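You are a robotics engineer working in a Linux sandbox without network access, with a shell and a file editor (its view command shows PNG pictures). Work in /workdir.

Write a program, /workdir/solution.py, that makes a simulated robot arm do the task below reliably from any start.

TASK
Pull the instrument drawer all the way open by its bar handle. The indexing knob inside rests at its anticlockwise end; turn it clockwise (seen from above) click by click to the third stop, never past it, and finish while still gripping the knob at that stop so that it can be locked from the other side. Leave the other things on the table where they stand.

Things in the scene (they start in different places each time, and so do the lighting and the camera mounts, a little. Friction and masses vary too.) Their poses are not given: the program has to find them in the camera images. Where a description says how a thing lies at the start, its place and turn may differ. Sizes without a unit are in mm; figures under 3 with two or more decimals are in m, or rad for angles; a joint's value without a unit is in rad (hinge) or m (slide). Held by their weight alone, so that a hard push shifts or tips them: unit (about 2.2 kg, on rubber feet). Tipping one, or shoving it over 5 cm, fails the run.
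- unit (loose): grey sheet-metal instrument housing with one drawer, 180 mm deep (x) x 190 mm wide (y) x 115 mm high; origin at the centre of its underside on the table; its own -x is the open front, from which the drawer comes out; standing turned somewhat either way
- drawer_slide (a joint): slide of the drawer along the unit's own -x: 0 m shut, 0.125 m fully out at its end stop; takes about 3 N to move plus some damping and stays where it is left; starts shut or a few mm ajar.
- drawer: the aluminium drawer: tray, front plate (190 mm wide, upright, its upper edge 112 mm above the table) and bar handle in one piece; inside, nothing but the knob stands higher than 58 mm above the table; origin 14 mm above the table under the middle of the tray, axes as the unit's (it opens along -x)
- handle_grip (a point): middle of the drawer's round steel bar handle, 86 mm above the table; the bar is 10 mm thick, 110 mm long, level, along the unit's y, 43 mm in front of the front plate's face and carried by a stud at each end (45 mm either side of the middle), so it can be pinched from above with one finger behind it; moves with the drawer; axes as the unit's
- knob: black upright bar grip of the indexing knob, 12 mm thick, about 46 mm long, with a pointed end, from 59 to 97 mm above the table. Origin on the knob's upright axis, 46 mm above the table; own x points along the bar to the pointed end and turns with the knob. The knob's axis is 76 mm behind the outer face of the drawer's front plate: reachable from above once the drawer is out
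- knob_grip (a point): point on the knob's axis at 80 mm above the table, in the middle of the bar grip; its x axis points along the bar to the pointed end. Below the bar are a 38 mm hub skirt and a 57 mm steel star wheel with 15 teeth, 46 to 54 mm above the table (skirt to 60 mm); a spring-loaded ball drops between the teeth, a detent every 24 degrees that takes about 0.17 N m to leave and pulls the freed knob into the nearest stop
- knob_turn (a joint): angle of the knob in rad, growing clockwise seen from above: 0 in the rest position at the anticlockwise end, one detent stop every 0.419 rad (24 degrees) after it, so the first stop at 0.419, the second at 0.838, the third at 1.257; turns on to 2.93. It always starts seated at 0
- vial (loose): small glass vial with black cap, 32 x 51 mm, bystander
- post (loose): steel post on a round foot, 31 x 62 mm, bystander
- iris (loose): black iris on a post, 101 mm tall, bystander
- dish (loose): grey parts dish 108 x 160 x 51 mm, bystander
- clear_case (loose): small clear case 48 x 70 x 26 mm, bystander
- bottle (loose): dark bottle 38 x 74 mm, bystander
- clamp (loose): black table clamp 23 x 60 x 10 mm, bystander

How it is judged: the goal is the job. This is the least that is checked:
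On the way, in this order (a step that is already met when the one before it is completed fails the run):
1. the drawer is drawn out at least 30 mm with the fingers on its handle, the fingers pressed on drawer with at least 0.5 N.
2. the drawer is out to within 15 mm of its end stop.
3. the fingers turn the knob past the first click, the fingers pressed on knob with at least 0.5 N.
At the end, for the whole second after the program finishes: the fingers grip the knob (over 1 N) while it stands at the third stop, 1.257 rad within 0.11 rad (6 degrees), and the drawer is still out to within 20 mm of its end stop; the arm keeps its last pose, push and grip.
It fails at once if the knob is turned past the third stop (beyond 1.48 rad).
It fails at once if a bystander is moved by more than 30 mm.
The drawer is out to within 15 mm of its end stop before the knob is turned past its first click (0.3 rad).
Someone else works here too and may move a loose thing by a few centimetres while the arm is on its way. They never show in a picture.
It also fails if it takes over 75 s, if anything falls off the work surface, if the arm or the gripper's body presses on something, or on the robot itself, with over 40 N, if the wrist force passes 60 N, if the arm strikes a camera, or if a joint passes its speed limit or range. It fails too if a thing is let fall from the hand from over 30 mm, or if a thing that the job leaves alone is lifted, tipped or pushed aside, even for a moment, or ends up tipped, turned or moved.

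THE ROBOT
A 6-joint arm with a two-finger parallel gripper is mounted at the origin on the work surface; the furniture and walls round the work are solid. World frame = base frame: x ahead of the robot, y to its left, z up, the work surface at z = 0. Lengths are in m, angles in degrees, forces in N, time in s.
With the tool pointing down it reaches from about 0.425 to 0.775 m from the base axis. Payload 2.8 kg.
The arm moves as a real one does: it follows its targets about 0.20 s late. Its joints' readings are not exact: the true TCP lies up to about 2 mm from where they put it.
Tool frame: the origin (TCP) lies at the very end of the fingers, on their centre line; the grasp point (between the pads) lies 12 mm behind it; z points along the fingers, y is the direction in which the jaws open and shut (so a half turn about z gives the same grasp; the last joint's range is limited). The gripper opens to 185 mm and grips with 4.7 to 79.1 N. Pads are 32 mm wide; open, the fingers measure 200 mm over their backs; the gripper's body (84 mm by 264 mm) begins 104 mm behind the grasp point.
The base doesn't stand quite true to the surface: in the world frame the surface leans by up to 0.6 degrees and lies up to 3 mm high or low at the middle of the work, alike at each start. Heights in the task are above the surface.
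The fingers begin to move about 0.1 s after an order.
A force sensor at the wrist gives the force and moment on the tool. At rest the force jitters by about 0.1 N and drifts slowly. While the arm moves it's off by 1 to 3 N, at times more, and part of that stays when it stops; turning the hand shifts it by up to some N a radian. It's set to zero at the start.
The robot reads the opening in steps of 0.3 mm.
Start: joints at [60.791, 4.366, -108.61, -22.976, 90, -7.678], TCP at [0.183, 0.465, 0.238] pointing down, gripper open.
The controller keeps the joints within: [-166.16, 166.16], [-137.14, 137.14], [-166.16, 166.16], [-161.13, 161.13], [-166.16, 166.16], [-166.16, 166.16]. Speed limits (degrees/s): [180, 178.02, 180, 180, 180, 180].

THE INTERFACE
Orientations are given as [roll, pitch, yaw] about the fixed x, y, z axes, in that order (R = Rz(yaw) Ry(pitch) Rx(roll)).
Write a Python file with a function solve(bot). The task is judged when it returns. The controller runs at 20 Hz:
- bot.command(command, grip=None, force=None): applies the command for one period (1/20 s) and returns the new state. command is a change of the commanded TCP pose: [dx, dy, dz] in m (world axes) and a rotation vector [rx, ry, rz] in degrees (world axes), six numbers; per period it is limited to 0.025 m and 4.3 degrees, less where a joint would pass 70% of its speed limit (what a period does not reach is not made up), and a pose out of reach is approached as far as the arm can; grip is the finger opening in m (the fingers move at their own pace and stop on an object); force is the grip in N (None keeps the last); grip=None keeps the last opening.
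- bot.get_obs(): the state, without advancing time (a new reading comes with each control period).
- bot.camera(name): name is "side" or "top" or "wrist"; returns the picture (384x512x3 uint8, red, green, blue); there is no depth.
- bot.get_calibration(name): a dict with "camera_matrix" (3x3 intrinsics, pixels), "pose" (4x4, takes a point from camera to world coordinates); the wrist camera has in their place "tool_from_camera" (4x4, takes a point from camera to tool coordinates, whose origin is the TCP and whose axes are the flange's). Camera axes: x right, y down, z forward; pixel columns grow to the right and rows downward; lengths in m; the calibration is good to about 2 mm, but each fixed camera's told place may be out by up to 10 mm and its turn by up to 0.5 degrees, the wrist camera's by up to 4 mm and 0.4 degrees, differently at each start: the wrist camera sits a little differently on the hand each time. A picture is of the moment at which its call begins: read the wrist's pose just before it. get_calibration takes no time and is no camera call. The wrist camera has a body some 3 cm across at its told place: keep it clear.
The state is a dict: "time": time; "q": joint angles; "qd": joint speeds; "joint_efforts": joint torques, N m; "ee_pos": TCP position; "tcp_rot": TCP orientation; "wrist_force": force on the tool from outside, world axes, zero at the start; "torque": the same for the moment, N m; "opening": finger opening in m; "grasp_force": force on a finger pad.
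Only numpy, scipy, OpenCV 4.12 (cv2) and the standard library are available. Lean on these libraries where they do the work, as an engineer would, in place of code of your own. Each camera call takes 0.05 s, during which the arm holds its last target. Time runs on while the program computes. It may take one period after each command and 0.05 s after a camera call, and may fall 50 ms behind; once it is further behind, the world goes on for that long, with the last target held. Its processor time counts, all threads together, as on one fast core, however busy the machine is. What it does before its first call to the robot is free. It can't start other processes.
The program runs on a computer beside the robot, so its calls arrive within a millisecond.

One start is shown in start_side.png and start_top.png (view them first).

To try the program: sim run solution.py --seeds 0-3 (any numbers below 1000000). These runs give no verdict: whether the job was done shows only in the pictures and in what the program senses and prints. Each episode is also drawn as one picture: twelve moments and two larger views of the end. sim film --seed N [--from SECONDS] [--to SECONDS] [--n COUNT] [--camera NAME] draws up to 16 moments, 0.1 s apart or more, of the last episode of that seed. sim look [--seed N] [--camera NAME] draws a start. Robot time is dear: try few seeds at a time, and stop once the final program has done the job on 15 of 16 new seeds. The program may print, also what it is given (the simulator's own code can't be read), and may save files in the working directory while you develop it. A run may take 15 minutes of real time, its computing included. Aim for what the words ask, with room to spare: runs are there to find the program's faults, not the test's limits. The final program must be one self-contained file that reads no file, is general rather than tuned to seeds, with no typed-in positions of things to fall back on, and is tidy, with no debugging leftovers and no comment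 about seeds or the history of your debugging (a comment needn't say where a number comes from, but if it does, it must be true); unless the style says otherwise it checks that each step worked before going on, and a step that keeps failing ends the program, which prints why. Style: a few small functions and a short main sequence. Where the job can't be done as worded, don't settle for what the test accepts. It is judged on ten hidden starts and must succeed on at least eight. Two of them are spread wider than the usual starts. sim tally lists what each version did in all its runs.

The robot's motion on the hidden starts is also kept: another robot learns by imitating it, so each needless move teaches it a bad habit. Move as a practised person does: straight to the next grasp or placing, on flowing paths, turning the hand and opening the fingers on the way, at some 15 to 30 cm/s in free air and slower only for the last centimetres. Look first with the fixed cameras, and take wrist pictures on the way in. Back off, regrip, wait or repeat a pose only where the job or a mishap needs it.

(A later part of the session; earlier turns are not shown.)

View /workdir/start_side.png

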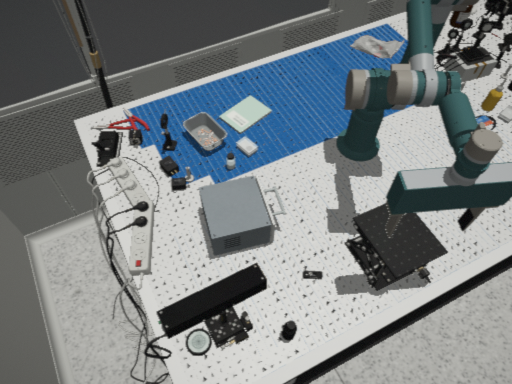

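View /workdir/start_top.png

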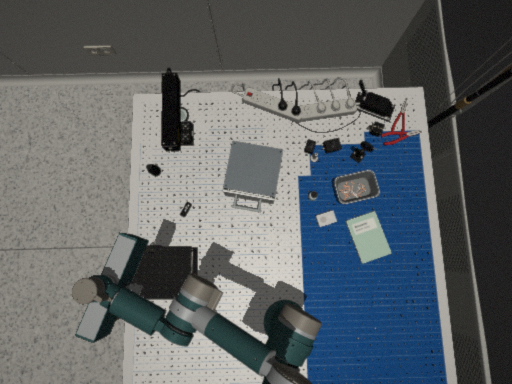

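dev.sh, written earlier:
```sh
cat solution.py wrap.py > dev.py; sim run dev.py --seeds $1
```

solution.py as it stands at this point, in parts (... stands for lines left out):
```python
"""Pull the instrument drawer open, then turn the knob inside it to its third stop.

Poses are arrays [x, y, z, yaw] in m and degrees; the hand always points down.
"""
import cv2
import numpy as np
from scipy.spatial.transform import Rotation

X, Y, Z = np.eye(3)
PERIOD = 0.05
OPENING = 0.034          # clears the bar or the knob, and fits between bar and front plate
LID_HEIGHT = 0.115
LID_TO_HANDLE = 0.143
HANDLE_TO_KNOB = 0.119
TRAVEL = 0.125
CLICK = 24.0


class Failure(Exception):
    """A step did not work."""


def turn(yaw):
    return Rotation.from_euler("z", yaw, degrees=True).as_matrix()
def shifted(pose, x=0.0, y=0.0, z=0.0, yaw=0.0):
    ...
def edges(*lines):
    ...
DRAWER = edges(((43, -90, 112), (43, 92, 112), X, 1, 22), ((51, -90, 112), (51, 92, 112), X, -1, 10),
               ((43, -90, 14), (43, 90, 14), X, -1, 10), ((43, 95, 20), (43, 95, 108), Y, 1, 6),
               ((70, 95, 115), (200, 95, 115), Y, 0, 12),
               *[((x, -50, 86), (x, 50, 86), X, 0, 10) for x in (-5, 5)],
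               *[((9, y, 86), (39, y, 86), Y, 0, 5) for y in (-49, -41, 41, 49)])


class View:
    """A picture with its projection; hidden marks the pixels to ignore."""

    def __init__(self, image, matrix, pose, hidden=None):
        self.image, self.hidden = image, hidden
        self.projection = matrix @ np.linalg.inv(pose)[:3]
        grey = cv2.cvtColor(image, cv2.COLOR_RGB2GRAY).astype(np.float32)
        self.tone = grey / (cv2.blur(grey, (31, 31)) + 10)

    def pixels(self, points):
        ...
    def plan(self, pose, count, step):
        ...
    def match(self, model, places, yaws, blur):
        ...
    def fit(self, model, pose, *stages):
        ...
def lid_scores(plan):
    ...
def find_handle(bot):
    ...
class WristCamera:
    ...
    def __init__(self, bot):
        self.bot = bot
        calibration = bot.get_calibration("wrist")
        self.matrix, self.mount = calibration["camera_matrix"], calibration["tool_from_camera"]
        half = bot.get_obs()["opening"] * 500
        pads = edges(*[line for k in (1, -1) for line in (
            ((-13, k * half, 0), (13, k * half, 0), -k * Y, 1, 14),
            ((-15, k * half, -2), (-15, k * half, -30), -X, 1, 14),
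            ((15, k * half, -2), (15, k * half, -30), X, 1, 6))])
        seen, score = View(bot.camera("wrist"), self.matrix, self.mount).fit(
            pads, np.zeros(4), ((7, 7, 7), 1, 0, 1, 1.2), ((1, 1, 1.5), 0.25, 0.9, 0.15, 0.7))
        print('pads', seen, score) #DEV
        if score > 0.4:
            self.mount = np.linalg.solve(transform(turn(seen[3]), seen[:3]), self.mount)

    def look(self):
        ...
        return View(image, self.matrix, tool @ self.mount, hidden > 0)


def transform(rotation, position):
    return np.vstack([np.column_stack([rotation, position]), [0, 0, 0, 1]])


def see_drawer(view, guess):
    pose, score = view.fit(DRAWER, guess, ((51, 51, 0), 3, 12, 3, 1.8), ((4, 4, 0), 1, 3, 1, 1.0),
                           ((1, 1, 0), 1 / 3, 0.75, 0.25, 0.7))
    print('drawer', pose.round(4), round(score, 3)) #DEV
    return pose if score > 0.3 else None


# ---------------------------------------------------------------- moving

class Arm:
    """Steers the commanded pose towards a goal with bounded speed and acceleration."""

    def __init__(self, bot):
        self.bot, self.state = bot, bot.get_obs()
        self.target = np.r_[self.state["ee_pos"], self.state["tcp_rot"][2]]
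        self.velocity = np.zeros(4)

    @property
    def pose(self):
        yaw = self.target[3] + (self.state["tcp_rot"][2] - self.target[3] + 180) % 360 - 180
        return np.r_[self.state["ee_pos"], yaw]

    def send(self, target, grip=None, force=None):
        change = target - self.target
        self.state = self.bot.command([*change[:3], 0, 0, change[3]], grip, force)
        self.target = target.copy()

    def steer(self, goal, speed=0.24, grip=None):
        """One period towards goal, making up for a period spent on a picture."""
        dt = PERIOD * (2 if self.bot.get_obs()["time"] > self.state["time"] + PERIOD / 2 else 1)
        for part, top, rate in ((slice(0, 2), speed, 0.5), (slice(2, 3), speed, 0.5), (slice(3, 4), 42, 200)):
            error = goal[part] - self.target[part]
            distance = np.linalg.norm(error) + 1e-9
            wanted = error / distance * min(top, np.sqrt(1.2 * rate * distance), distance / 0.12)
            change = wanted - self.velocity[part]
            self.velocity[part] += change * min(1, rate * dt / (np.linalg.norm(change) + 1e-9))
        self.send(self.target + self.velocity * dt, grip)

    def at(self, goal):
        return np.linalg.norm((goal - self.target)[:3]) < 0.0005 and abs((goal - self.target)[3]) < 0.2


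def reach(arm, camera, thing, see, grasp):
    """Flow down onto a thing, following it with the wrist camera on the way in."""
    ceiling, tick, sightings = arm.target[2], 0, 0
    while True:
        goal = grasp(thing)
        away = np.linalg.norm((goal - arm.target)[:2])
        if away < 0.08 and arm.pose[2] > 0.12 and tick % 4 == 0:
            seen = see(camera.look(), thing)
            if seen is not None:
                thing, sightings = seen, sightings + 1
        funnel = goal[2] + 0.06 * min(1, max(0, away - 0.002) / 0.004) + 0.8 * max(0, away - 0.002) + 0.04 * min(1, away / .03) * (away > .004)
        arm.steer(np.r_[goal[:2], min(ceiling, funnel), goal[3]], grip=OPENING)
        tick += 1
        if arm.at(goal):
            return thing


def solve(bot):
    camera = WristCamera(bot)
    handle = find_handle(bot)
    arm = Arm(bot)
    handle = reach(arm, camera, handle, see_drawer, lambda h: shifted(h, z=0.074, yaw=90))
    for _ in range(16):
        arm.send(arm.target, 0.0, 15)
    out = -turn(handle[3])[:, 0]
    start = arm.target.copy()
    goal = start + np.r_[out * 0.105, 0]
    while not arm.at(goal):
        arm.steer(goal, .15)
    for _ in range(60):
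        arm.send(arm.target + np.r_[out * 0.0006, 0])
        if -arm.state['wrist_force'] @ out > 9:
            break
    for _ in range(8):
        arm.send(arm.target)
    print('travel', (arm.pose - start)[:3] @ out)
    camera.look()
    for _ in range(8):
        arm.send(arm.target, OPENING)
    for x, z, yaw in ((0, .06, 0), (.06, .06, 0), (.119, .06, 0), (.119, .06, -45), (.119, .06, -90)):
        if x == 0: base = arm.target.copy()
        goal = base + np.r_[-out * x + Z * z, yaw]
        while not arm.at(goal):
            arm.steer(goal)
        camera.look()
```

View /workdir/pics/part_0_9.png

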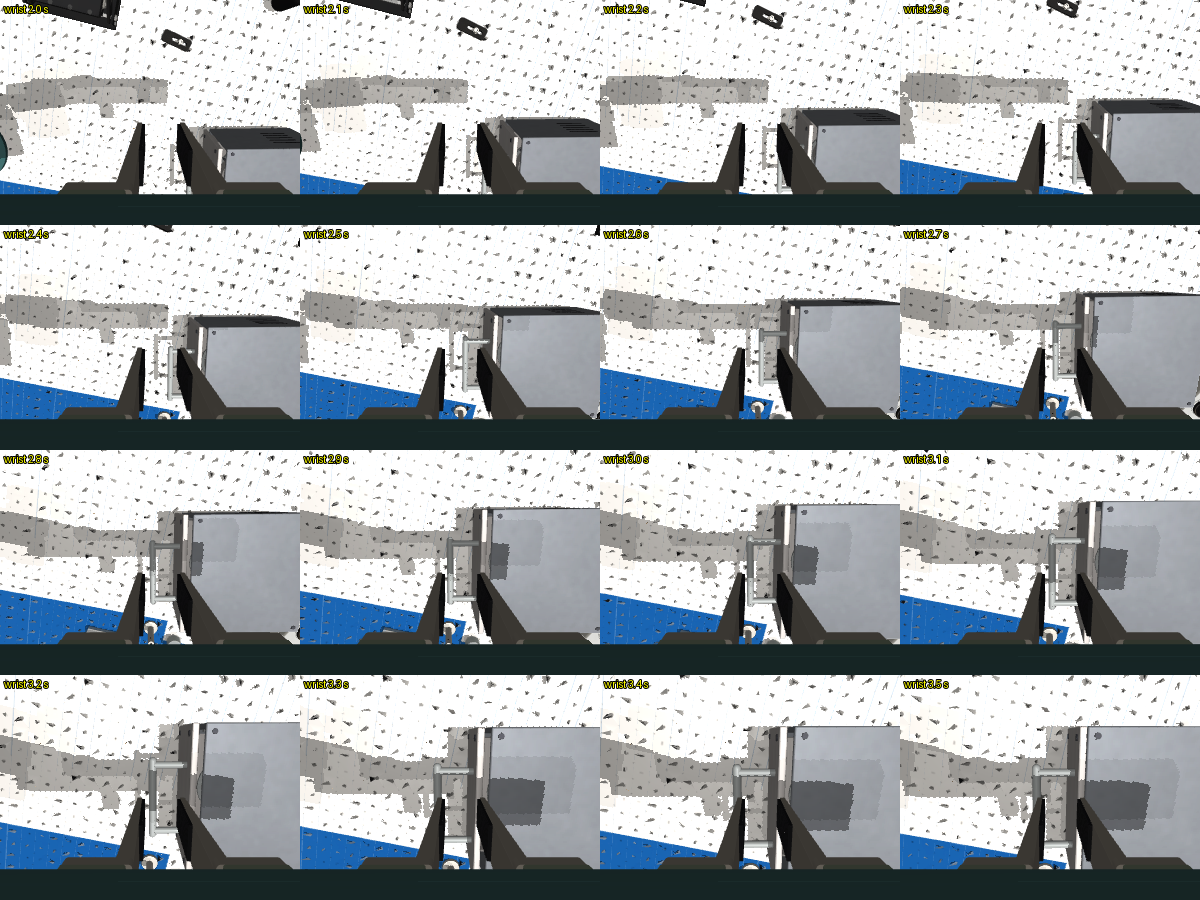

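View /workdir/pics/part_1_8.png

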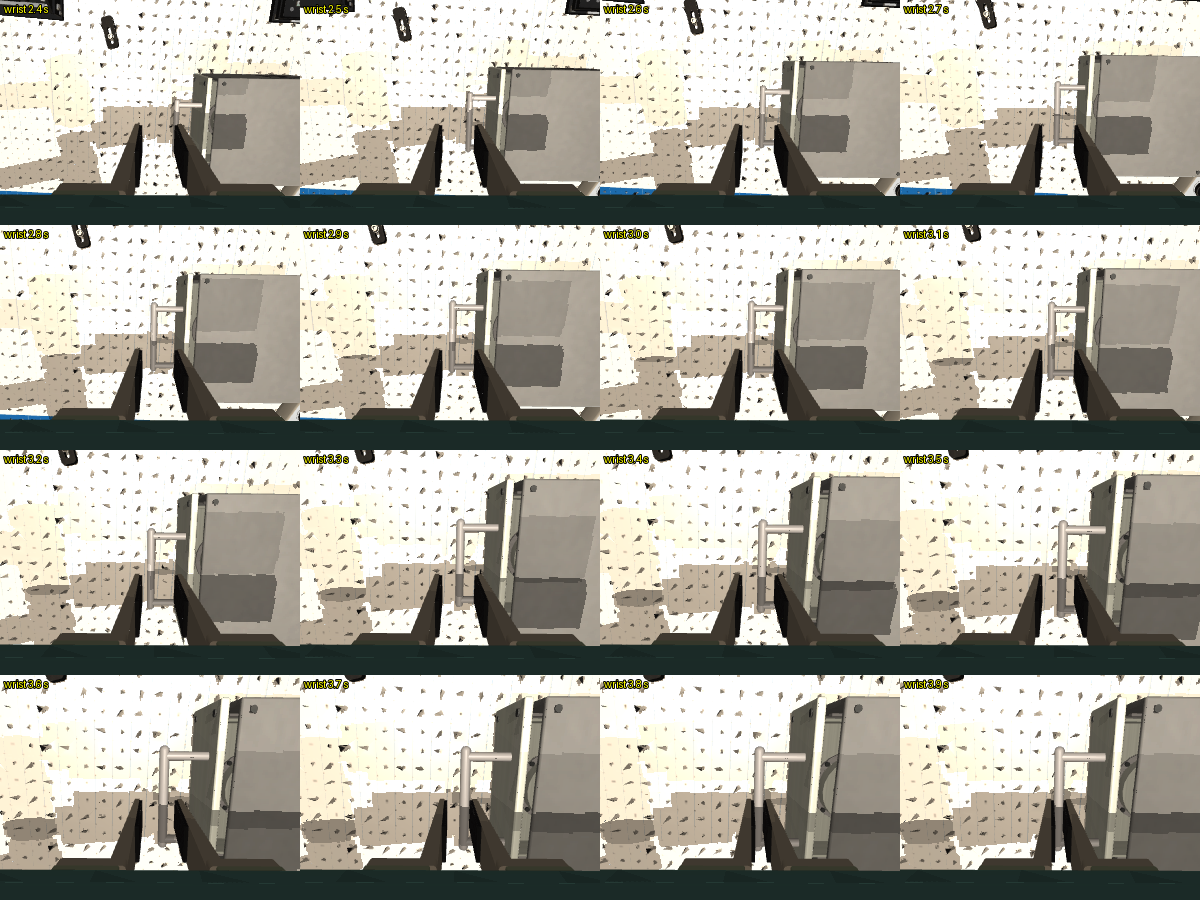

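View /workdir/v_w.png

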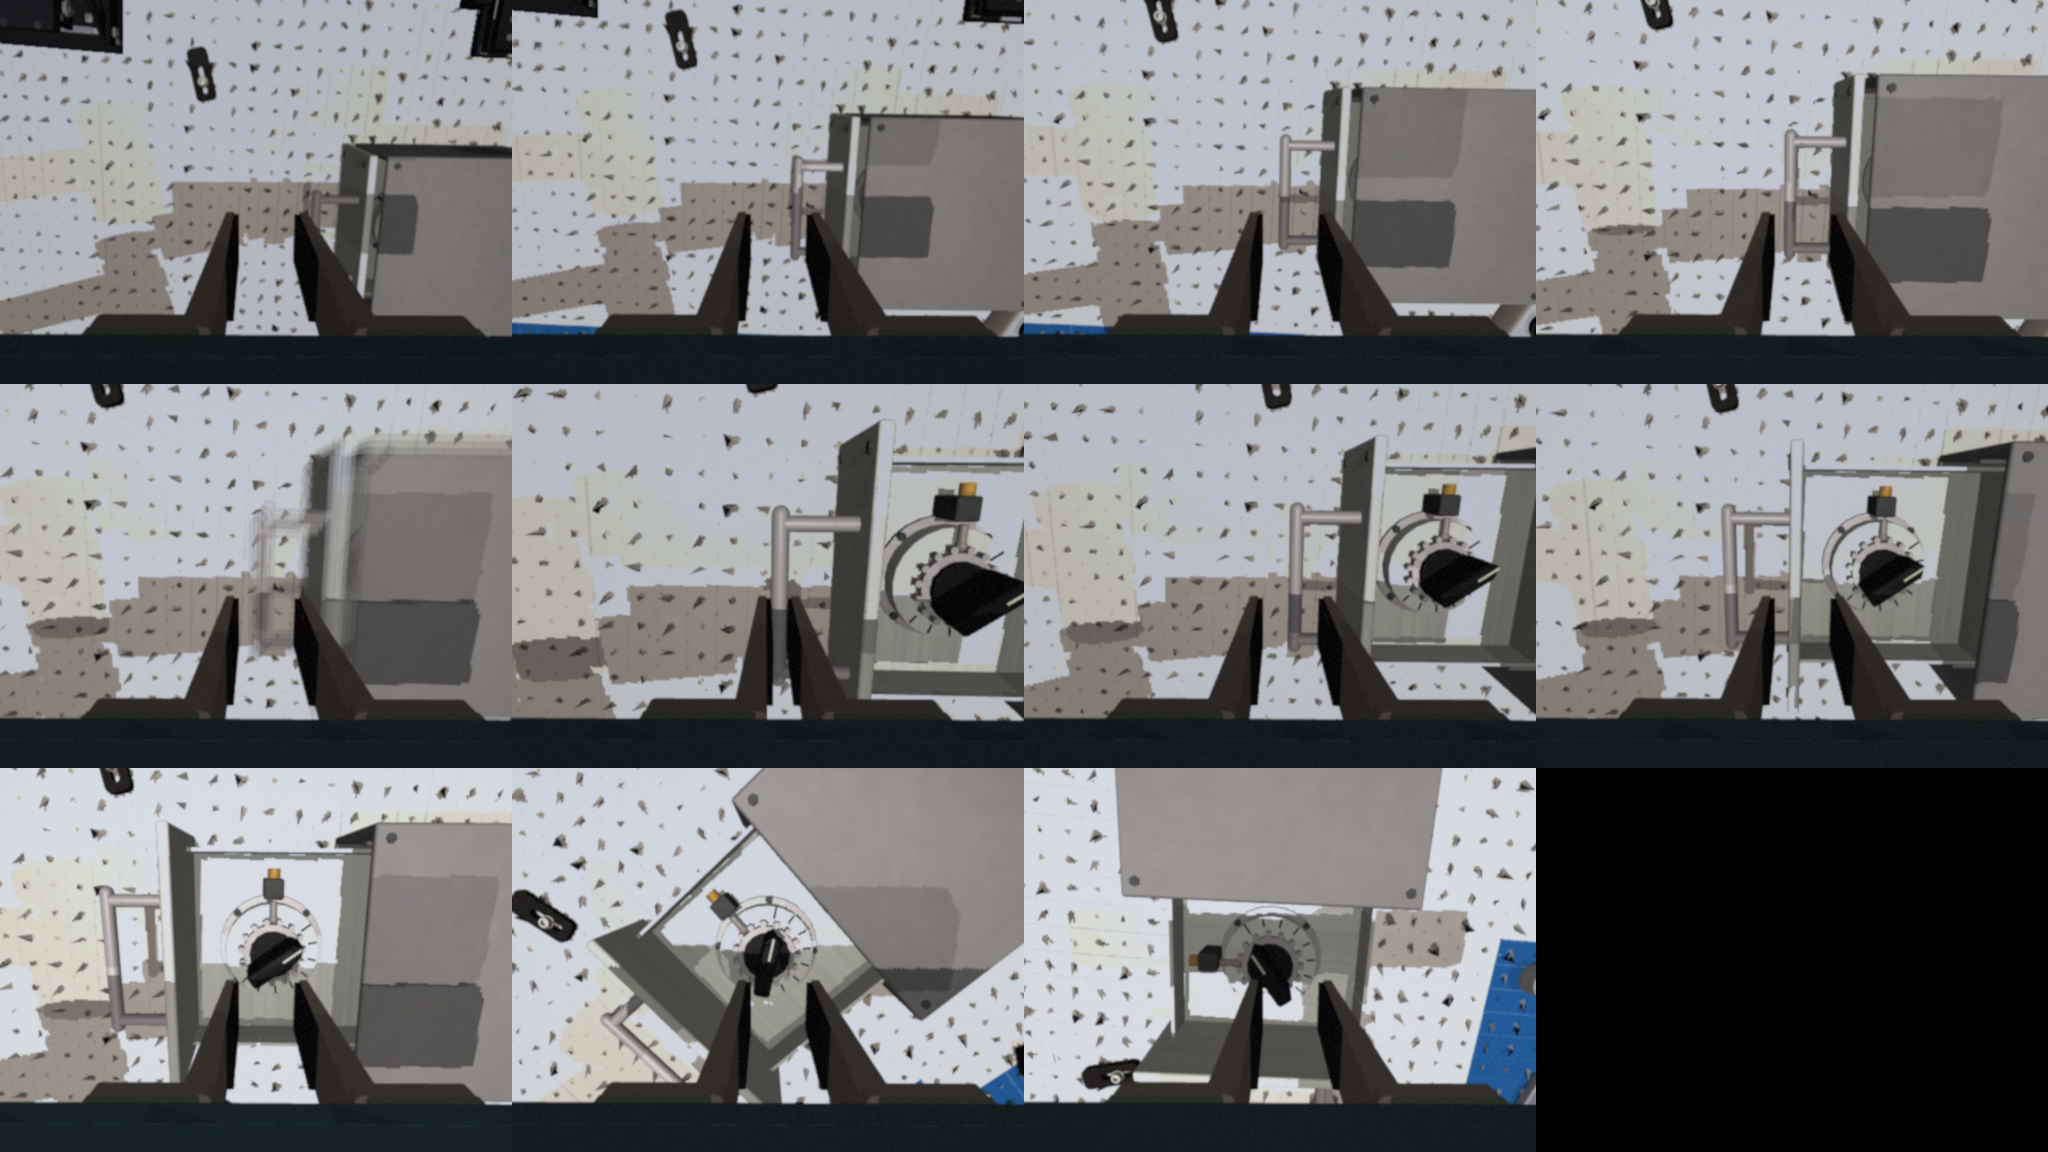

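```bash
cd /workdir; cat > k.py <<'E'
import pickle,numpy as np,cv2,solution as S
class Fake:
    def __init__(s,D): s.D=D;s.i=0
    def get_calibration(s,n): return s.D['cal'][n]
    def get_obs(s): return s.D['pics'][s.i][1]
    def camera(s,n): return s.D['pics'][s.i][2]
def load(n):
    D=pickle.load(open('d/r_%s.pkl'%n,'rb'));b=Fake(D);b.i=[p[0] for p in D['pics']].index('wrist');return D,b,S.WristCamera(b)
if __name__=='__main__':
  R=[]
  for n in ['0578','3047']:
    D,b,cam=load(n);row=[];row2=[]
    c=D['pics'][-2][1]['ee_pos']
    for i in (-4,-3,-2,-1):
        b.i=i;v=cam.look();u,w=v.pixels(np.array([[c[0],c[1],.08]]))[0].astype(int)
        row.append(cv2.resize(v.image[w-50:w+50,u-50:u+50],None,fx=5,fy=5,interpolation=cv2.INTER_CUBIC))
        row2.append(v.plan(np.r_[c[:2],.097,D['pics'][-1][1]['tcp_rot'][2]+36],250,.0002)[499::-1,:500])
    R+=[np.hstack(row),np.hstack(row2)]
  cv2.imwrite('v_w.png',(255*(np.vstack(R)[...,::-1]/255)**.55).astype(np.uint8))
E
python3 k.py
```

View /workdir/v_w.png

```text
pads [ 0.00125 -0.0015  -0.0035  -0.15   ] 0.72903895
pads [ 0.0005  -0.0015  -0.00325  0.3    ] 0.7278495
```

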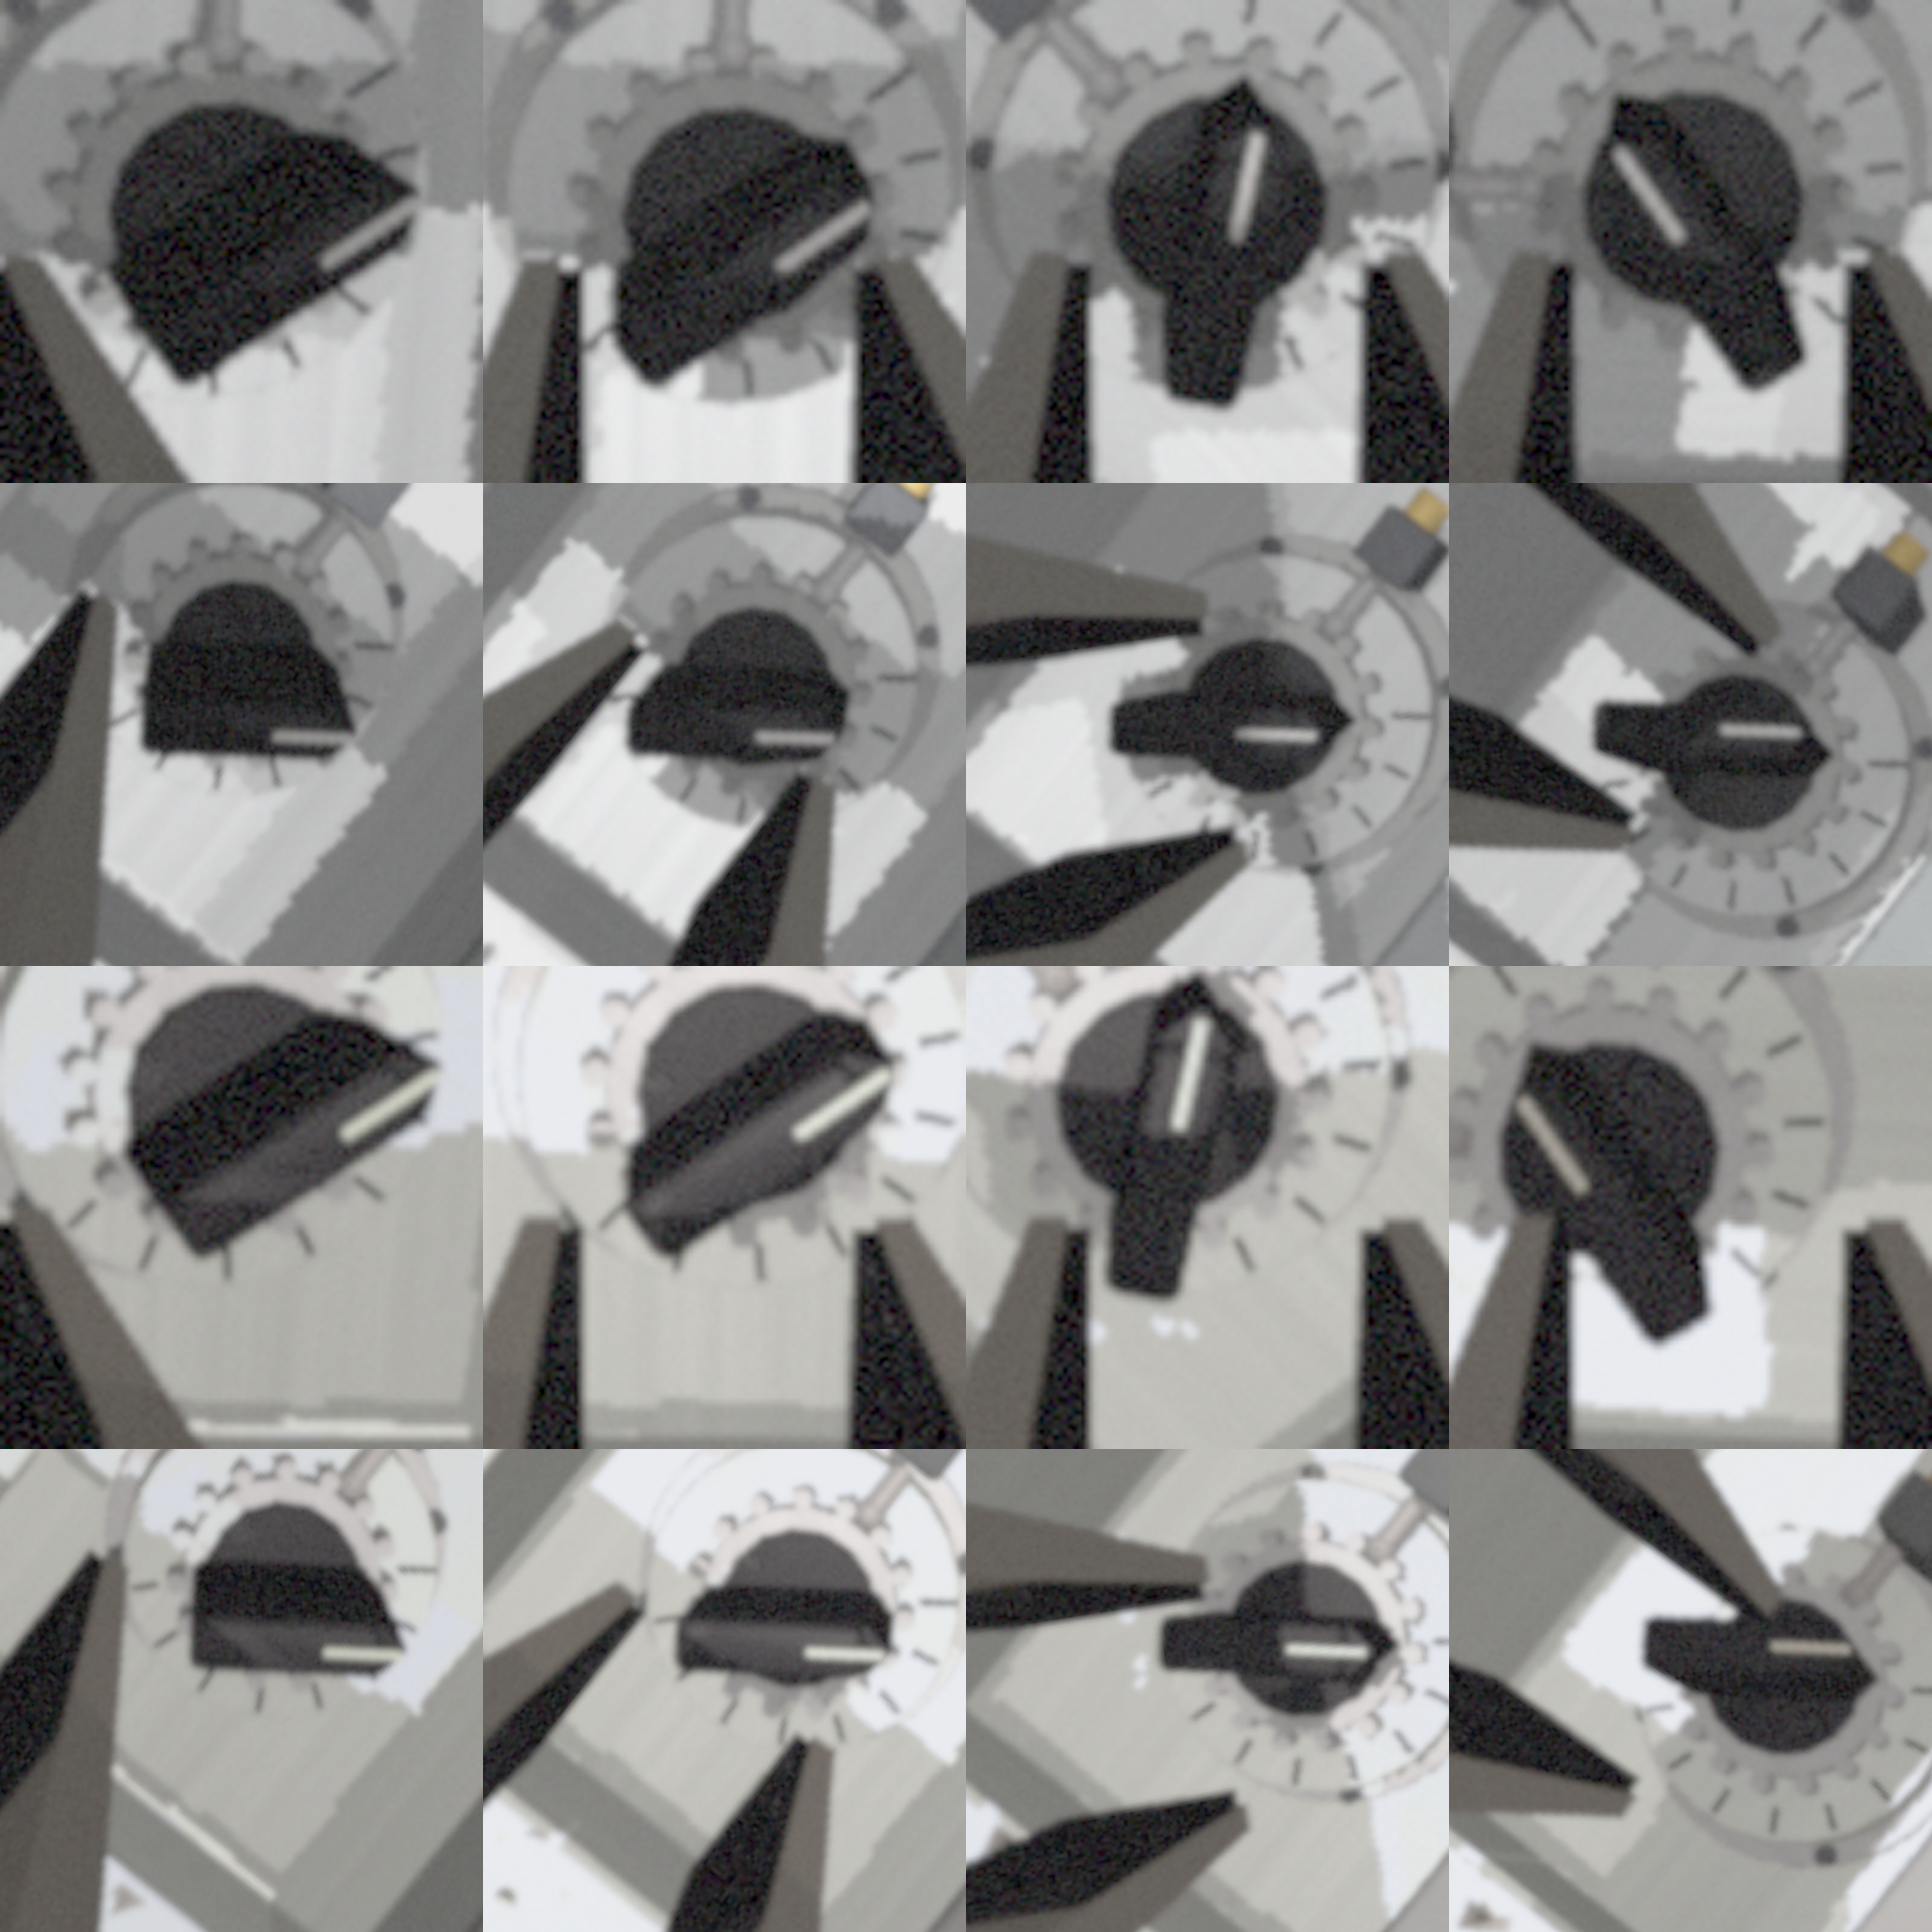

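```bash
cd /workdir; cat > k2.py <<'E'
from k import *
from solution import *
import time
np.set_printoptions(precision=4,suppress=True)
def knob(tail=-21):
  return edges(*[((19*c,19*s,57-3*c),(19*c,19*s,57-3*c),(c,s,0),1,1) for c,s in zip(np.cos(np.arange(32)*np.pi/16),np.sin(np.arange(32)*np.pi/16))],
   ((tail,-5,96),(tail,5,96),-X,1,6),
   *[l for k in (1,-1) for l in [((tail+1,6*k,95),(14,6*k,95),k*Y,1,10),((6,1.2*k,97),(19,1.2*k,97),-k*Y,1,8)]])
I=[]
for n in ['0578','3047']:
    D,b,cam=load(n);c=D['pics'][-2][1]['ee_pos']
    for i in range(-6,0):
        b.i=i;v=cam.look();M=knob();t=time.process_time()
        p,s=v.fit(M,np.r_[c[:2],0,95],((42,42,0),3,0,1,1.8),((6,6,0),1.5,180,6,1.2),((2,2,0),.5,5,1,.7))
        t=time.process_time()-t
        p2,s2=v.fit(M,p,((2,2,5),.5,1,1,.7))
        tl=max(np.arange(-25,-16,.5),key=lambda t:v.match(knob(t),p[None,:3],[p[3]],.7).max())
        print(p,round(s,2),round(t,3),p2,round(s2,2),tl)
        im=cv2.resize((255*(v.image[...,::-1]/255)**.6).astype(np.uint8),None,fx=4,fy=4,interpolation=cv2.INTER_CUBIC)
        q=v.pixels(M[:,:3]@turn(p[3]).T+p[:3])*4+1.5
        for a in q: cv2.circle(im,tuple(a.round().astype(int).tolist()),1,(0,0,255),-1)
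        I.append(cv2.getRectSubPix(im,(330,330),tuple(q.mean(0).tolist())))
cv2.imwrite('v_w.png',np.vstack([np.hstack(I[:6]),np.hstack(I[6:])]))
E
python3 k2.py
```

View /workdir/v_w.png

```text
pads [ 0.0013 -0.0015 -0.0035 -0.15  ] 0.72903895
[ 0.449   0.1119  0.     45.    ] 0.46 0.033 [ 0.4475  0.1124  0.0025 45.    ] 0.47 -21.0
[  0.4555   0.1059   0.     222.    ] 0.21 0.032 [  0.4545   0.1064   0.0015 222.    ] 0.21 -22.0
[ 0.4515  0.1129  0.     44.    ] 0.38 0.034 [ 0.4525  0.1119 -0.003  44.    ] 0.39 -17.0
[ 0.4515  0.1124  0.     47.    ] 0.49 0.038 [ 0.4515  0.1109 -0.0045 46.    ] 0.49 -21.0
[ 0.451   0.1129  0.     45.    ] 0.55 0.037 [ 0.45    0.1114 -0.0045 44.    ] 0.55 -21.5
[ 0.451   0.1129  0.     46.    ] 0.55 0.032 [ 0.4495  0.1124 -0.005  47.    ] 0.56 -21.0
pads [ 0.0005 -0.0015 -0.0033  0.3   ] 0.7278495
[ 0.4744  0.1338  0.     91.    ] 0.19 0.053 [ 0.4759  0.1328 -0.0025 91.    ] 0.19 -21.0
[ 0.5149  0.1463  0.     36.    ] 0.46 0.051 [ 0.5129  0.1473  0.004  36.    ] 0.47 -21.5
[ 0.5159  0.1463  0.     37.    ] 0.44 0.031 [ 0.5144  0.1473  0.004  37.    ] 0.44 -21.5
[ 0.5164  0.1463  0.     38.    ] 0.46 0.033 [ 0.5164  0.1468  0.0015 38.    ] 0.46 -21.0
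[ 0.5159  0.1468  0.     40.    ] 0.56 0.032 [ 0.5159  0.1463 -0.002  41.    ] 0.56 -21.0
[ 0.5159  0.1468  0.     41.    ] 0.46 0.032 [ 0.5154  0.1473 -0.0045 42.    ] 0.46 -22.0
```

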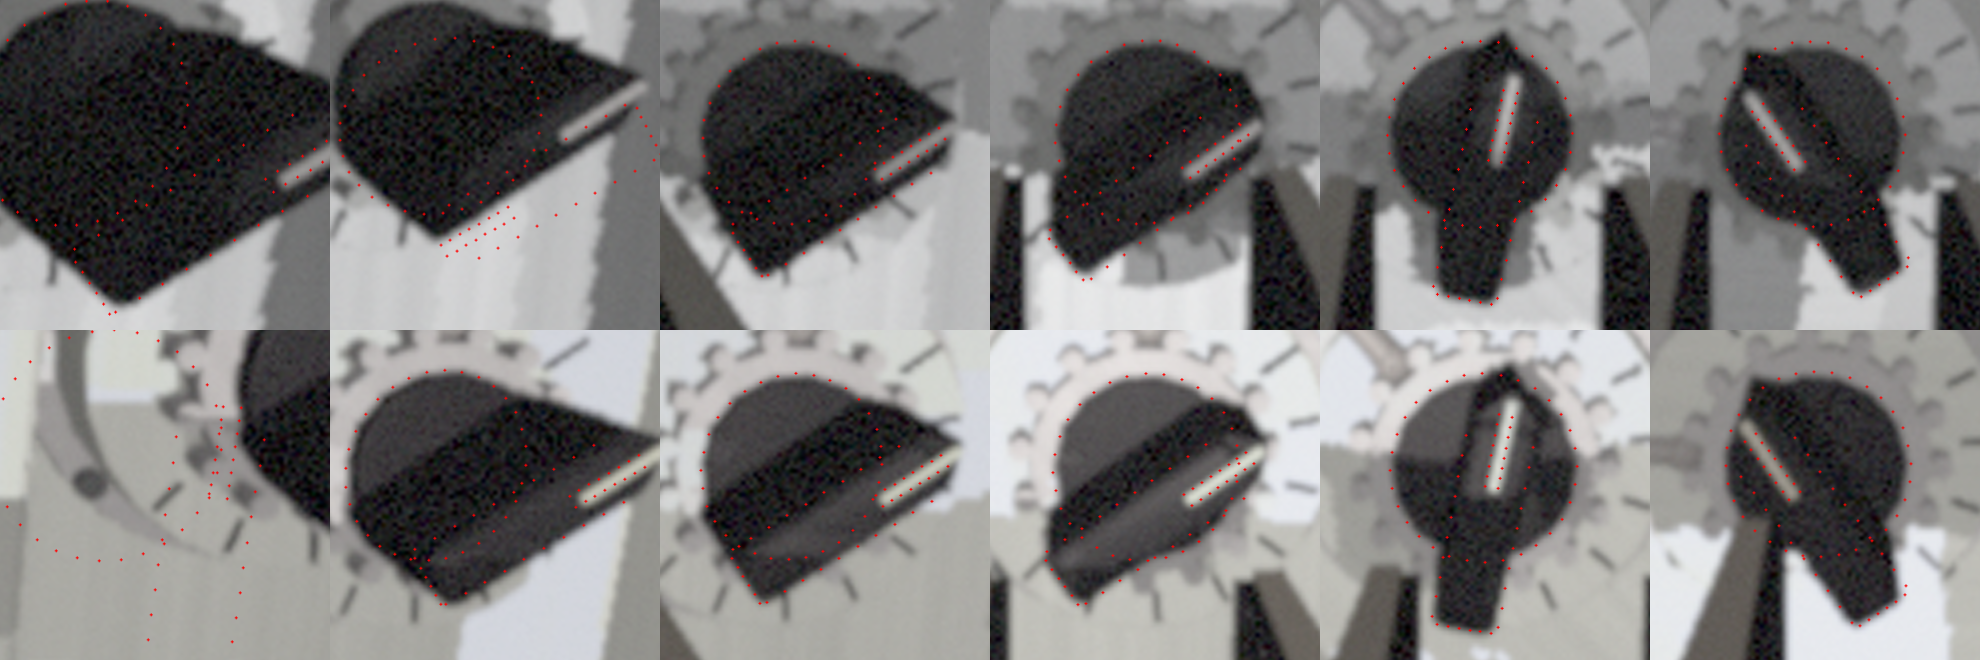

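```bash
cd /workdir; python3 - <<'E'
s=open('solution.py').read()
s=s.replace("from scipy.spatial","from scipy.interpolate import BSpline\nfrom scipy.spatial")
s=s.replace('''            ((-13, k * half, 0), (13, k * half, 0), -k * Y, 1, 14),
            ((-15, k * half, -2), (-15, k * half, -30), -X, 1, 14),
            ((15, k * half, -2), (15, k * half, -30), X, 1, 6))])''','''            ((-12, k * half, -2.5), (12, k * half, -2.5), -k * Y, 1, 14),
            ((-14, k * half, -4), (-14, k * half, -30), -X, 1, 14),
            ((14, k * half, -4), (14, k * half, -30), X, 1, 6))])''')
s=s.replace('''

class View:''','''
# Origin on the table under the axis: the skirt's rim, the bar's tail and sides, its white stripe.
RIM = [(np.cos(a), np.sin(a), 0) for a in np.arange(32) * np.pi / 16]
KNOB = edges(*[((18.6 * c, 18.6 * s, 57 - 3 * c),) * 2 + ((c, s, 0), 1, 1) for c, s, _ in RIM],
             ((-21, -4, 96), (-21, 4, 96), -X, 1, 6),
             *[((-20, 5.6 * k, 95), (14, 5.6 * k, 95), k * Y, 1, 10) for k in (1, -1)],
             *[((5, 1.2 * k, 97), (19, 1.2 * k, 97), -k * Y, 1, 10) for k in (1, -1)])


class View:''',1)
s=s[:s.index("def see_drawer")]+'''def see_drawer(view, guess):
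    pose, score = view.fit(DRAWER, guess, ((51, 51, 0), 3, 12, 3, 1.8), ((4, 4, 0), 1, 3, 1, 1.0),
                           ((1, 1, 0), 1 / 3, 0.75, 0.25, 0.7))
    print('drawer', pose.round(4), round(score, 3)) #DEV
    return pose if score > 0.27 else None


def see_knob(view, guess):
    """Tries every angle near the guess first, then places farther off."""
    for coarse in (((6, 6, 0), 1.5, 180, 6, 1.2), ((45, 45, 0), 3, 12, 6, 1.8)):
        pose, score = view.fit(KNOB, guess, coarse, ((2, 2, 0), 0.4, 5, 1, 0.7))
        print('knob', pose.round(4), round(score, 3)) #DEV
        if score > 0.33:
            pose[3] = guess[3] + (pose[3] - guess[3] + 180) % 360 - 180
            return pose
    return None


# ---------------------------------------------------------------- moving

class Glide:
    """A value that runs to its goal with bounded speed and acceleration."""

    def __init__(self, value, acceleration):
        self.value, self.velocity, self.acceleration = value, value * 0.0, acceleration

    def step(self, goal, speed, dt=PERIOD):
        error = goal - self.value
        distance = np.linalg.norm(error) + 1e-9
        wanted = error / distance * min(speed, np.sqrt(1.2 * self.acceleration * distance), distance / 0.1)
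        change = wanted - self.velocity
        self.velocity = self.velocity + change * min(1, self.acceleration * dt / (np.linalg.norm(change) + 1e-9))
        self.value = self.value + self.velocity * dt
        return self.value


class Path:
    """A smooth curve that rounds off the given corners, looked up by distance along it."""

    def __init__(self, corners):
        knots = np.r_[0, 0, np.linspace(0, 1, len(corners) - 1), 1, 1]
        self.points = BSpline(knots, np.array(corners), 2)(np.linspace(0, 1, 200))
        self.distances = np.r_[0, np.linalg.norm(np.diff(self.points, axis=0), axis=1).cumsum()]
        self.length = self.distances[-1]

    def at(self, distance):
        return np.array([np.interp(distance, self.distances, axis) for axis in self.points.T])


class Arm:
    """The commanded pose and the latest state."""

    def __init__(self, bot):
        self.bot, self.state = bot, bot.get_obs()
        self.target = np.r_[self.state["ee_pos"], self.state["tcp_rot"][2]]
        self.tare()

    def tare(self):
        self.zero = np.r_[self.state["wrist_force"], self.state["torque"][2]]

    @property
    def force(self):
        return self.state["wrist_force"] - self.zero[:3]

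    @property
    def twist(self):
        """Moment about the vertical; positive resists a clockwise turn."""
        return self.state["torque"][2] - self.zero[3]

    def send(self, target, grip=None, force=None):
        change = target - self.target
        change[:3] *= min(1, 0.0245 / (np.linalg.norm(change[:3]) + 1e-9))
        change[3] = np.clip(change[3], -4.2, 4.2)
        self.state = self.bot.command([*change[:3], 0, 0, change[3]], grip, force)
        self.target = self.target + change

    def give(self):
        """The small step by which the hand yields to the force on it."""
        return np.clip((self.force - np.clip(self.force, -0.7, 0.7)) * 6e-5, -0.0005, 0.0005)

    def holds(self, thickness):
        return self.state["grasp_force"] > 5 and abs(self.state["opening"] - thickness) < 0.003


def reach(arm, camera, part, pose, corners):
    """Flow along corners (offsets from the grasp) onto a part, following it with the wrist camera.

    The last stretch is entered only while the hand is lined up with a fresh sighting, and is
    left again if the part is shifted or a finger meets something. Returns the part's last pose.
    """
    goal = shifted(pose, z=part.height, yaw=part.hand_yaw)
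    path = Path([arm.target[:3] - goal[:3], *corners, np.zeros(3)])
    progress, place, yaw = Glide(0.0, 0.6), Glide(goal[:3], 0.5), Glide(arm.target[3], 250)
    gate, sighted, backing = path.length - LAST_STRETCH, False, False
    for tick in range(200):
        left, dt = path.length - progress.value, PERIOD
        if 0.008 < left < 0.17 and tick % 2 == 0:
            seen, dt = part.see(camera.look(), pose), 2 * PERIOD
            sighted = seen is not None
            if sighted:
                pose = seen if np.linalg.norm((seen - pose)[:3]) > 0.003 else (seen + pose) / 2
                goal = shifted(pose, z=part.height, yaw=part.hand_yaw)
        lined_up = np.linalg.norm(goal[:3] - place.value) < 0.005 and abs(goal[3] - yaw.value) < 12
        bumped = np.linalg.norm(arm.state["wrist_force"]) > 12
        backing = progress.value > gate + 0.002 and (backing or bumped or not lined_up)
        if backing:
            stop = gate
        else:
            stop = path.length if sighted and lined_up else max(gate, progress.value)
        progress.step(stop, np.interp(left, [0.065, 0.15], [0.065, 0.25]), dt)
        free = lined_up or arm.target[2] > 0.105
        place.step(goal[:3] if free else place.value, 0.15, dt)
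        yaw.step(goal[3] if free else yaw.value, 55, dt)
        arm.send(np.r_[place.value + path.at(progress.value), yaw.value], OPENING)
        if left < 0.002 and np.linalg.norm(arm.state["ee_pos"] - goal[:3]) < 0.004:
            return pose
    raise Failure(f"could not line the fingers up with the {part.name}")


def grasp(arm, camera, part, pose, corners):
    """Reach for a part and close on it; after a miss, lift and try once more."""
    for _ in range(2):
        pose = reach(arm, camera, part, pose, corners)
        arm.tare()
        for _ in range(20):
            arm.send(arm.target + np.r_[arm.give(), 0], 0.0, part.grip)
            if arm.state["grasp_force"] > 0.9 * part.grip:
                break
        if arm.holds(part.thickness):
            return pose
        release(arm)
        corners = [0.08 * Z, 0.08 * Z]
    raise Failure(f"the fingers keep missing the {part.name}")


def release(arm):
    for _ in range(20):
        arm.send(arm.target, OPENING)
        if arm.state["opening"] > OPENING / 2:
            return
    raise Failure("the fingers do not open")


# ---------------------------------------------------------------- the job

Part = namedtuple("Part", "name see height hand_yaw thickness grip")
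HANDLE_PART = Part("handle", see_drawer, height=0.074, hand_yaw=90, thickness=0.010, grip=15)
KNOB_PART = Part("knob", see_knob, height=0.068, hand_yaw=0, thickness=0.012, grip=35)


def pull_drawer(arm, out):
    """Pull along out, slowly at the last, until the end stop is felt."""
    start, pulled, least = arm.state["ee_pos"], Glide(0.0, 0.5), np.inf
    while pulled.value < TRAVEL + 0.015:
        pulled.step(1.0, np.interp(pulled.value, [0.075, 0.105], [0.16, 0.025]))
        give = arm.give()
        arm.send(arm.target + np.r_[out * pulled.velocity * PERIOD + give - out * (give @ out), 0])
        travel, drag = (arm.state["ee_pos"] - start) @ out, -arm.force @ out
        if not arm.holds(HANDLE_PART.thickness) or drag > 20:
            raise Failure("the handle slipped or the drawer jammed")
        if travel > 0.09:
            least = min(least, drag)
            if drag > least + 2:
                print('travel', travel, least, drag) #DEV
                arm.send(arm.target - np.r_[out * ((arm.target[:3] - arm.state["ee_pos"]) @ out), 0], OPENING)
                return
    raise Failure("the drawer's end stop was not felt")


def click(arm):
    """Turn the knob one stop clockwise and check that the detent was felt."""
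    start, twists = arm.target[3], []
    for phase in np.linspace(0, np.pi, 15)[1:]:
        arm.send(np.r_[arm.target[:3] + arm.give(), start - CLICK * (1 - np.cos(phase)) / 2])
        twists.append(arm.twist)


def solve(bot):
    camera = WristCamera(bot)
    handle = find_handle(bot)
    arm = Arm(bot)
    out = turn(handle[3]) @ -X
    level = arm.target[2] - HANDLE_PART.height
    handle = grasp(arm, camera, HANDLE_PART, handle, [0.11 * out + level * Z, 0.04 * out + 0.065 * Z, 0.025 * Z])
    out = turn(handle[3]) @ -X
    pull_drawer(arm, out)
    knob = np.r_[(arm.target[:3] - HANDLE_TO_KNOB * out)[:2], 0, arm.target[3]]
    seen = see_knob(camera.look(), knob)
    release(arm)
    back = (arm.target[:3] - (knob if seen is None else seen)[:3]) * [1, 1, 0]
    grasp(arm, camera, KNOB_PART, knob if seen is None else seen, [back + 0.03 * Z, back + 0.08 * Z, 0.08 * Z, 0.025 * Z])
    for _ in range(3):
        click(arm)
    for _ in range(12):
        arm.send(arm.target + np.r_[arm.give(), 0])
    camera.look() #DEV
'''
s=s.replace("CLICK = 24.0\n","CLICK = 24.0\nLAST_STRETCH = 0.052     # of an approach: the fingertips are lower than the lid only within it\n").replace("import cv2","from collections import namedtuple\n\nimport cv2")
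open('solution.py','w').write(s)
E
python3 k2.py | cut -c1-60; mkdir -p old; mv d/r_* old/; sh dev.sh 8-9
```

```text
pads [ 0.     -0.0015 -0.0008 -0.3   ] 0.6603624
[ 0.4735  0.1109  0.     51.    ] 0.17 0.052 [ 0.473   0.110
[  0.4715   0.1119   0.     -72.    ] 0.21 0.039 [  0.4725  
[ 0.452   0.1129  0.     44.    ] 0.39 0.045 [ 0.451   0.113
[ 0.4515  0.1129  0.     46.    ] 0.48 0.041 [ 0.451   0.113
[ 0.451   0.1129  0.     44.    ] 0.55 0.032 [ 0.451   0.112
[ 0.4515  0.1129  0.     45.    ] 0.56 0.034 [ 0.4515  0.112
pads [-0.001  -0.0015 -0.001   0.6   ] 0.6674511
[  0.4739   0.1523   0.     -53.    ] 0.22 0.034 [  0.4759  
[  0.4784   0.1373   0.     -11.    ] 0.17 0.034 [  0.4764  
[ 0.5164  0.1473  0.     37.    ] 0.43 0.033 [ 0.5149  0.148
[ 0.5164  0.1473  0.     38.    ] 0.46 0.033 [ 0.5164  0.148
[ 0.5164  0.1473  0.     39.    ] 0.55 0.032 [ 0.5164  0.147
[ 0.5169  0.1473  0.     41.    ] 0.47 0.033 [ 0.5164  0.147
seed 8: ran (13.97 s, 0.12 s of it while the program computed)
  peaks (forces smoothed over 0.04 s; joint_speed as a share of its limit): {'wrist_N': 11.54, 'joint_speed': 0.4}; upsets: ['unit was moved 16 mm at 3.3 s']
  printed:
    pads [-0.001  -0.0015 -0.001   0.6   ] 0.6674511
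    lid 10.108206748962402 [0.6531 0.133  0.115  3.    ]
    drawer [0.5083 0.1345 0.     3.    ] 0.513
    drawer [0.5086 0.1351 0.     2.75  ] 0.497
    drawer [0.5078 0.1351 0.     2.875 ] 0.441
    drawer [0.5075 0.1353 0.     2.625 ] 0.384
    drawer [0.5075 0.1355 0.     2.5   ] 0.315
    drawer [0.5073 0.1356 0.     2.375 ] 0.292
    drawer [0.5071 0.1351 0.     2.5   ] 0.3
    drawer [0.5073 0.134  0.     3.25  ] 0.312
    drawer [0.516  0.1476 0.     2.625 ] 0.304
    drawer [0.516  0.1476 0.     2.875 ] 0.308
    drawer [0.5153 0.1476 0.     2.25  ] 0.303
    drawer [0.516  0.1476 0.     3.    ] 0.31
    drawer [0.5158 0.1486 0.     2.25  ] 0.318
    drawer [0.5165 0.1471 0.     3.25  ] 0.295
    drawer [0.5161 0.1473 0.     3.125 ] 0.318
    drawer [0.5158 0.1475 0.     2.75  ] 0.337
    drawer [0.516  0.1471 0.     3.125 ] 0.373
    travel 0.11856522730697286 2.8600684509404757 7.703851689092785
    knob [ 0.5158  0.1467  0.     38.    ] 0.397
    knob [ 0.5158  0.1467  0.     37.    ] 0.436
    knob [ 0.5162  0.1475  0.     35.5   ] 0.446
    knob [ 0.5168  0.1471  0.     38.5   ] 0.413
    knob [ 0.5171  0.1475  0.     38.5   ] 0.391
    knob [ 0.5168  0.1473  0.     38.    ] 0.44
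    knob [ 0.5164  0.1473  0.     38.    ] 0.551
    knob [ 0.5158  0.1473  0.     37.    ] 0.586
    knob [ 0.5158  0.1473  0.     36.5   ] 0.588
    knob [ 0.5156  0.1473  0.     37.    ] 0.577
    knob [ 0.5154  0.1473  0.     38.    ] 0.559
    d/r_3047.pkl
seed 9: ran (14.06 s, 0.06 s of it while the program computed)
  peaks (forces smoothed over 0.04 s; joint_speed as a share of its limit): {'wrist_N': 11.02, 'joint_speed': 0.44}; upsets: ['unit was moved 22 mm at 3.4 s']
  printed:
    pads [ 0.0005  0.0013 -0.0005  0.    ] 0.6139172
    lid 8.770783424377441 [ 0.6312  0.0935  0.115  12.    ]
    drawer [ 0.4844  0.0635  0.     13.25  ] 0.306
    drawer [ 0.4864  0.0535  0.     12.5   ] 0.352
    drawer [ 0.4854  0.0558  0.     12.5   ] 0.354
    drawer [ 0.4855  0.055   0.     12.25  ] 0.353
    drawer [ 0.485   0.0555  0.     11.875 ] 0.315
    drawer [ 0.485   0.0548  0.     12.125 ] 0.291
    drawer [ 0.4859  0.054   0.     12.875 ] 0.267
    drawer [ 0.4849  0.0546  0.     12.375 ] 0.295
    drawer [ 0.4657  0.0438  0.     12.25  ] 0.323
    drawer [ 0.4657  0.0441  0.     12.25  ] 0.28
    drawer [ 0.4657  0.0436  0.     12.5   ] 0.285
    drawer [ 0.465   0.0435  0.     12.375 ] 0.287
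    drawer [ 0.4657  0.0436  0.     12.375 ] 0.287
    drawer [ 0.4659  0.0436  0.     12.375 ] 0.29
    drawer [ 0.466   0.0436  0.     12.375 ] 0.279
    drawer [ 0.4655  0.044   0.     11.875 ] 0.289
    travel 0.11994048066474924 2.7245801165113868 7.938704075744492
    knob [ 0.4645  0.0406  0.     47.125 ] 0.277
    knob [  0.4258   0.0602   0.     117.125 ] 0.17
    knob [ 0.4644  0.0409  0.     46.125 ] 0.354
    knob [ 0.4646  0.0416  0.     46.125 ] 0.391
    knob [ 0.4655  0.0425  0.     47.125 ] 0.411
    knob [ 0.466   0.0426  0.     48.625 ] 0.318
    knob [ 0.466   0.0426  0.     48.625 ] 0.318
    knob [ 0.4648  0.043   0.     44.625 ] 0.372
    knob [ 0.4654  0.0426  0.     48.125 ] 0.44
    knob [ 0.4644  0.0422  0.     47.625 ] 0.507
    knob [ 0.4644  0.0424  0.     47.125 ] 0.493
    knob [ 0.4646  0.0428  0.     47.625 ] 0.505
    knob [ 0.4642  0.0422  0.     48.625 ] 0.5
    knob [ 0.4644  0.042   0.     49.125 ] 0.501
    d/r_6703.pkl
seed 8 drawn, picture: /workdir/pics/film_15_8.png
seed 9 drawn, picture: /workdir/pics/film_15_9.png
2 run
```

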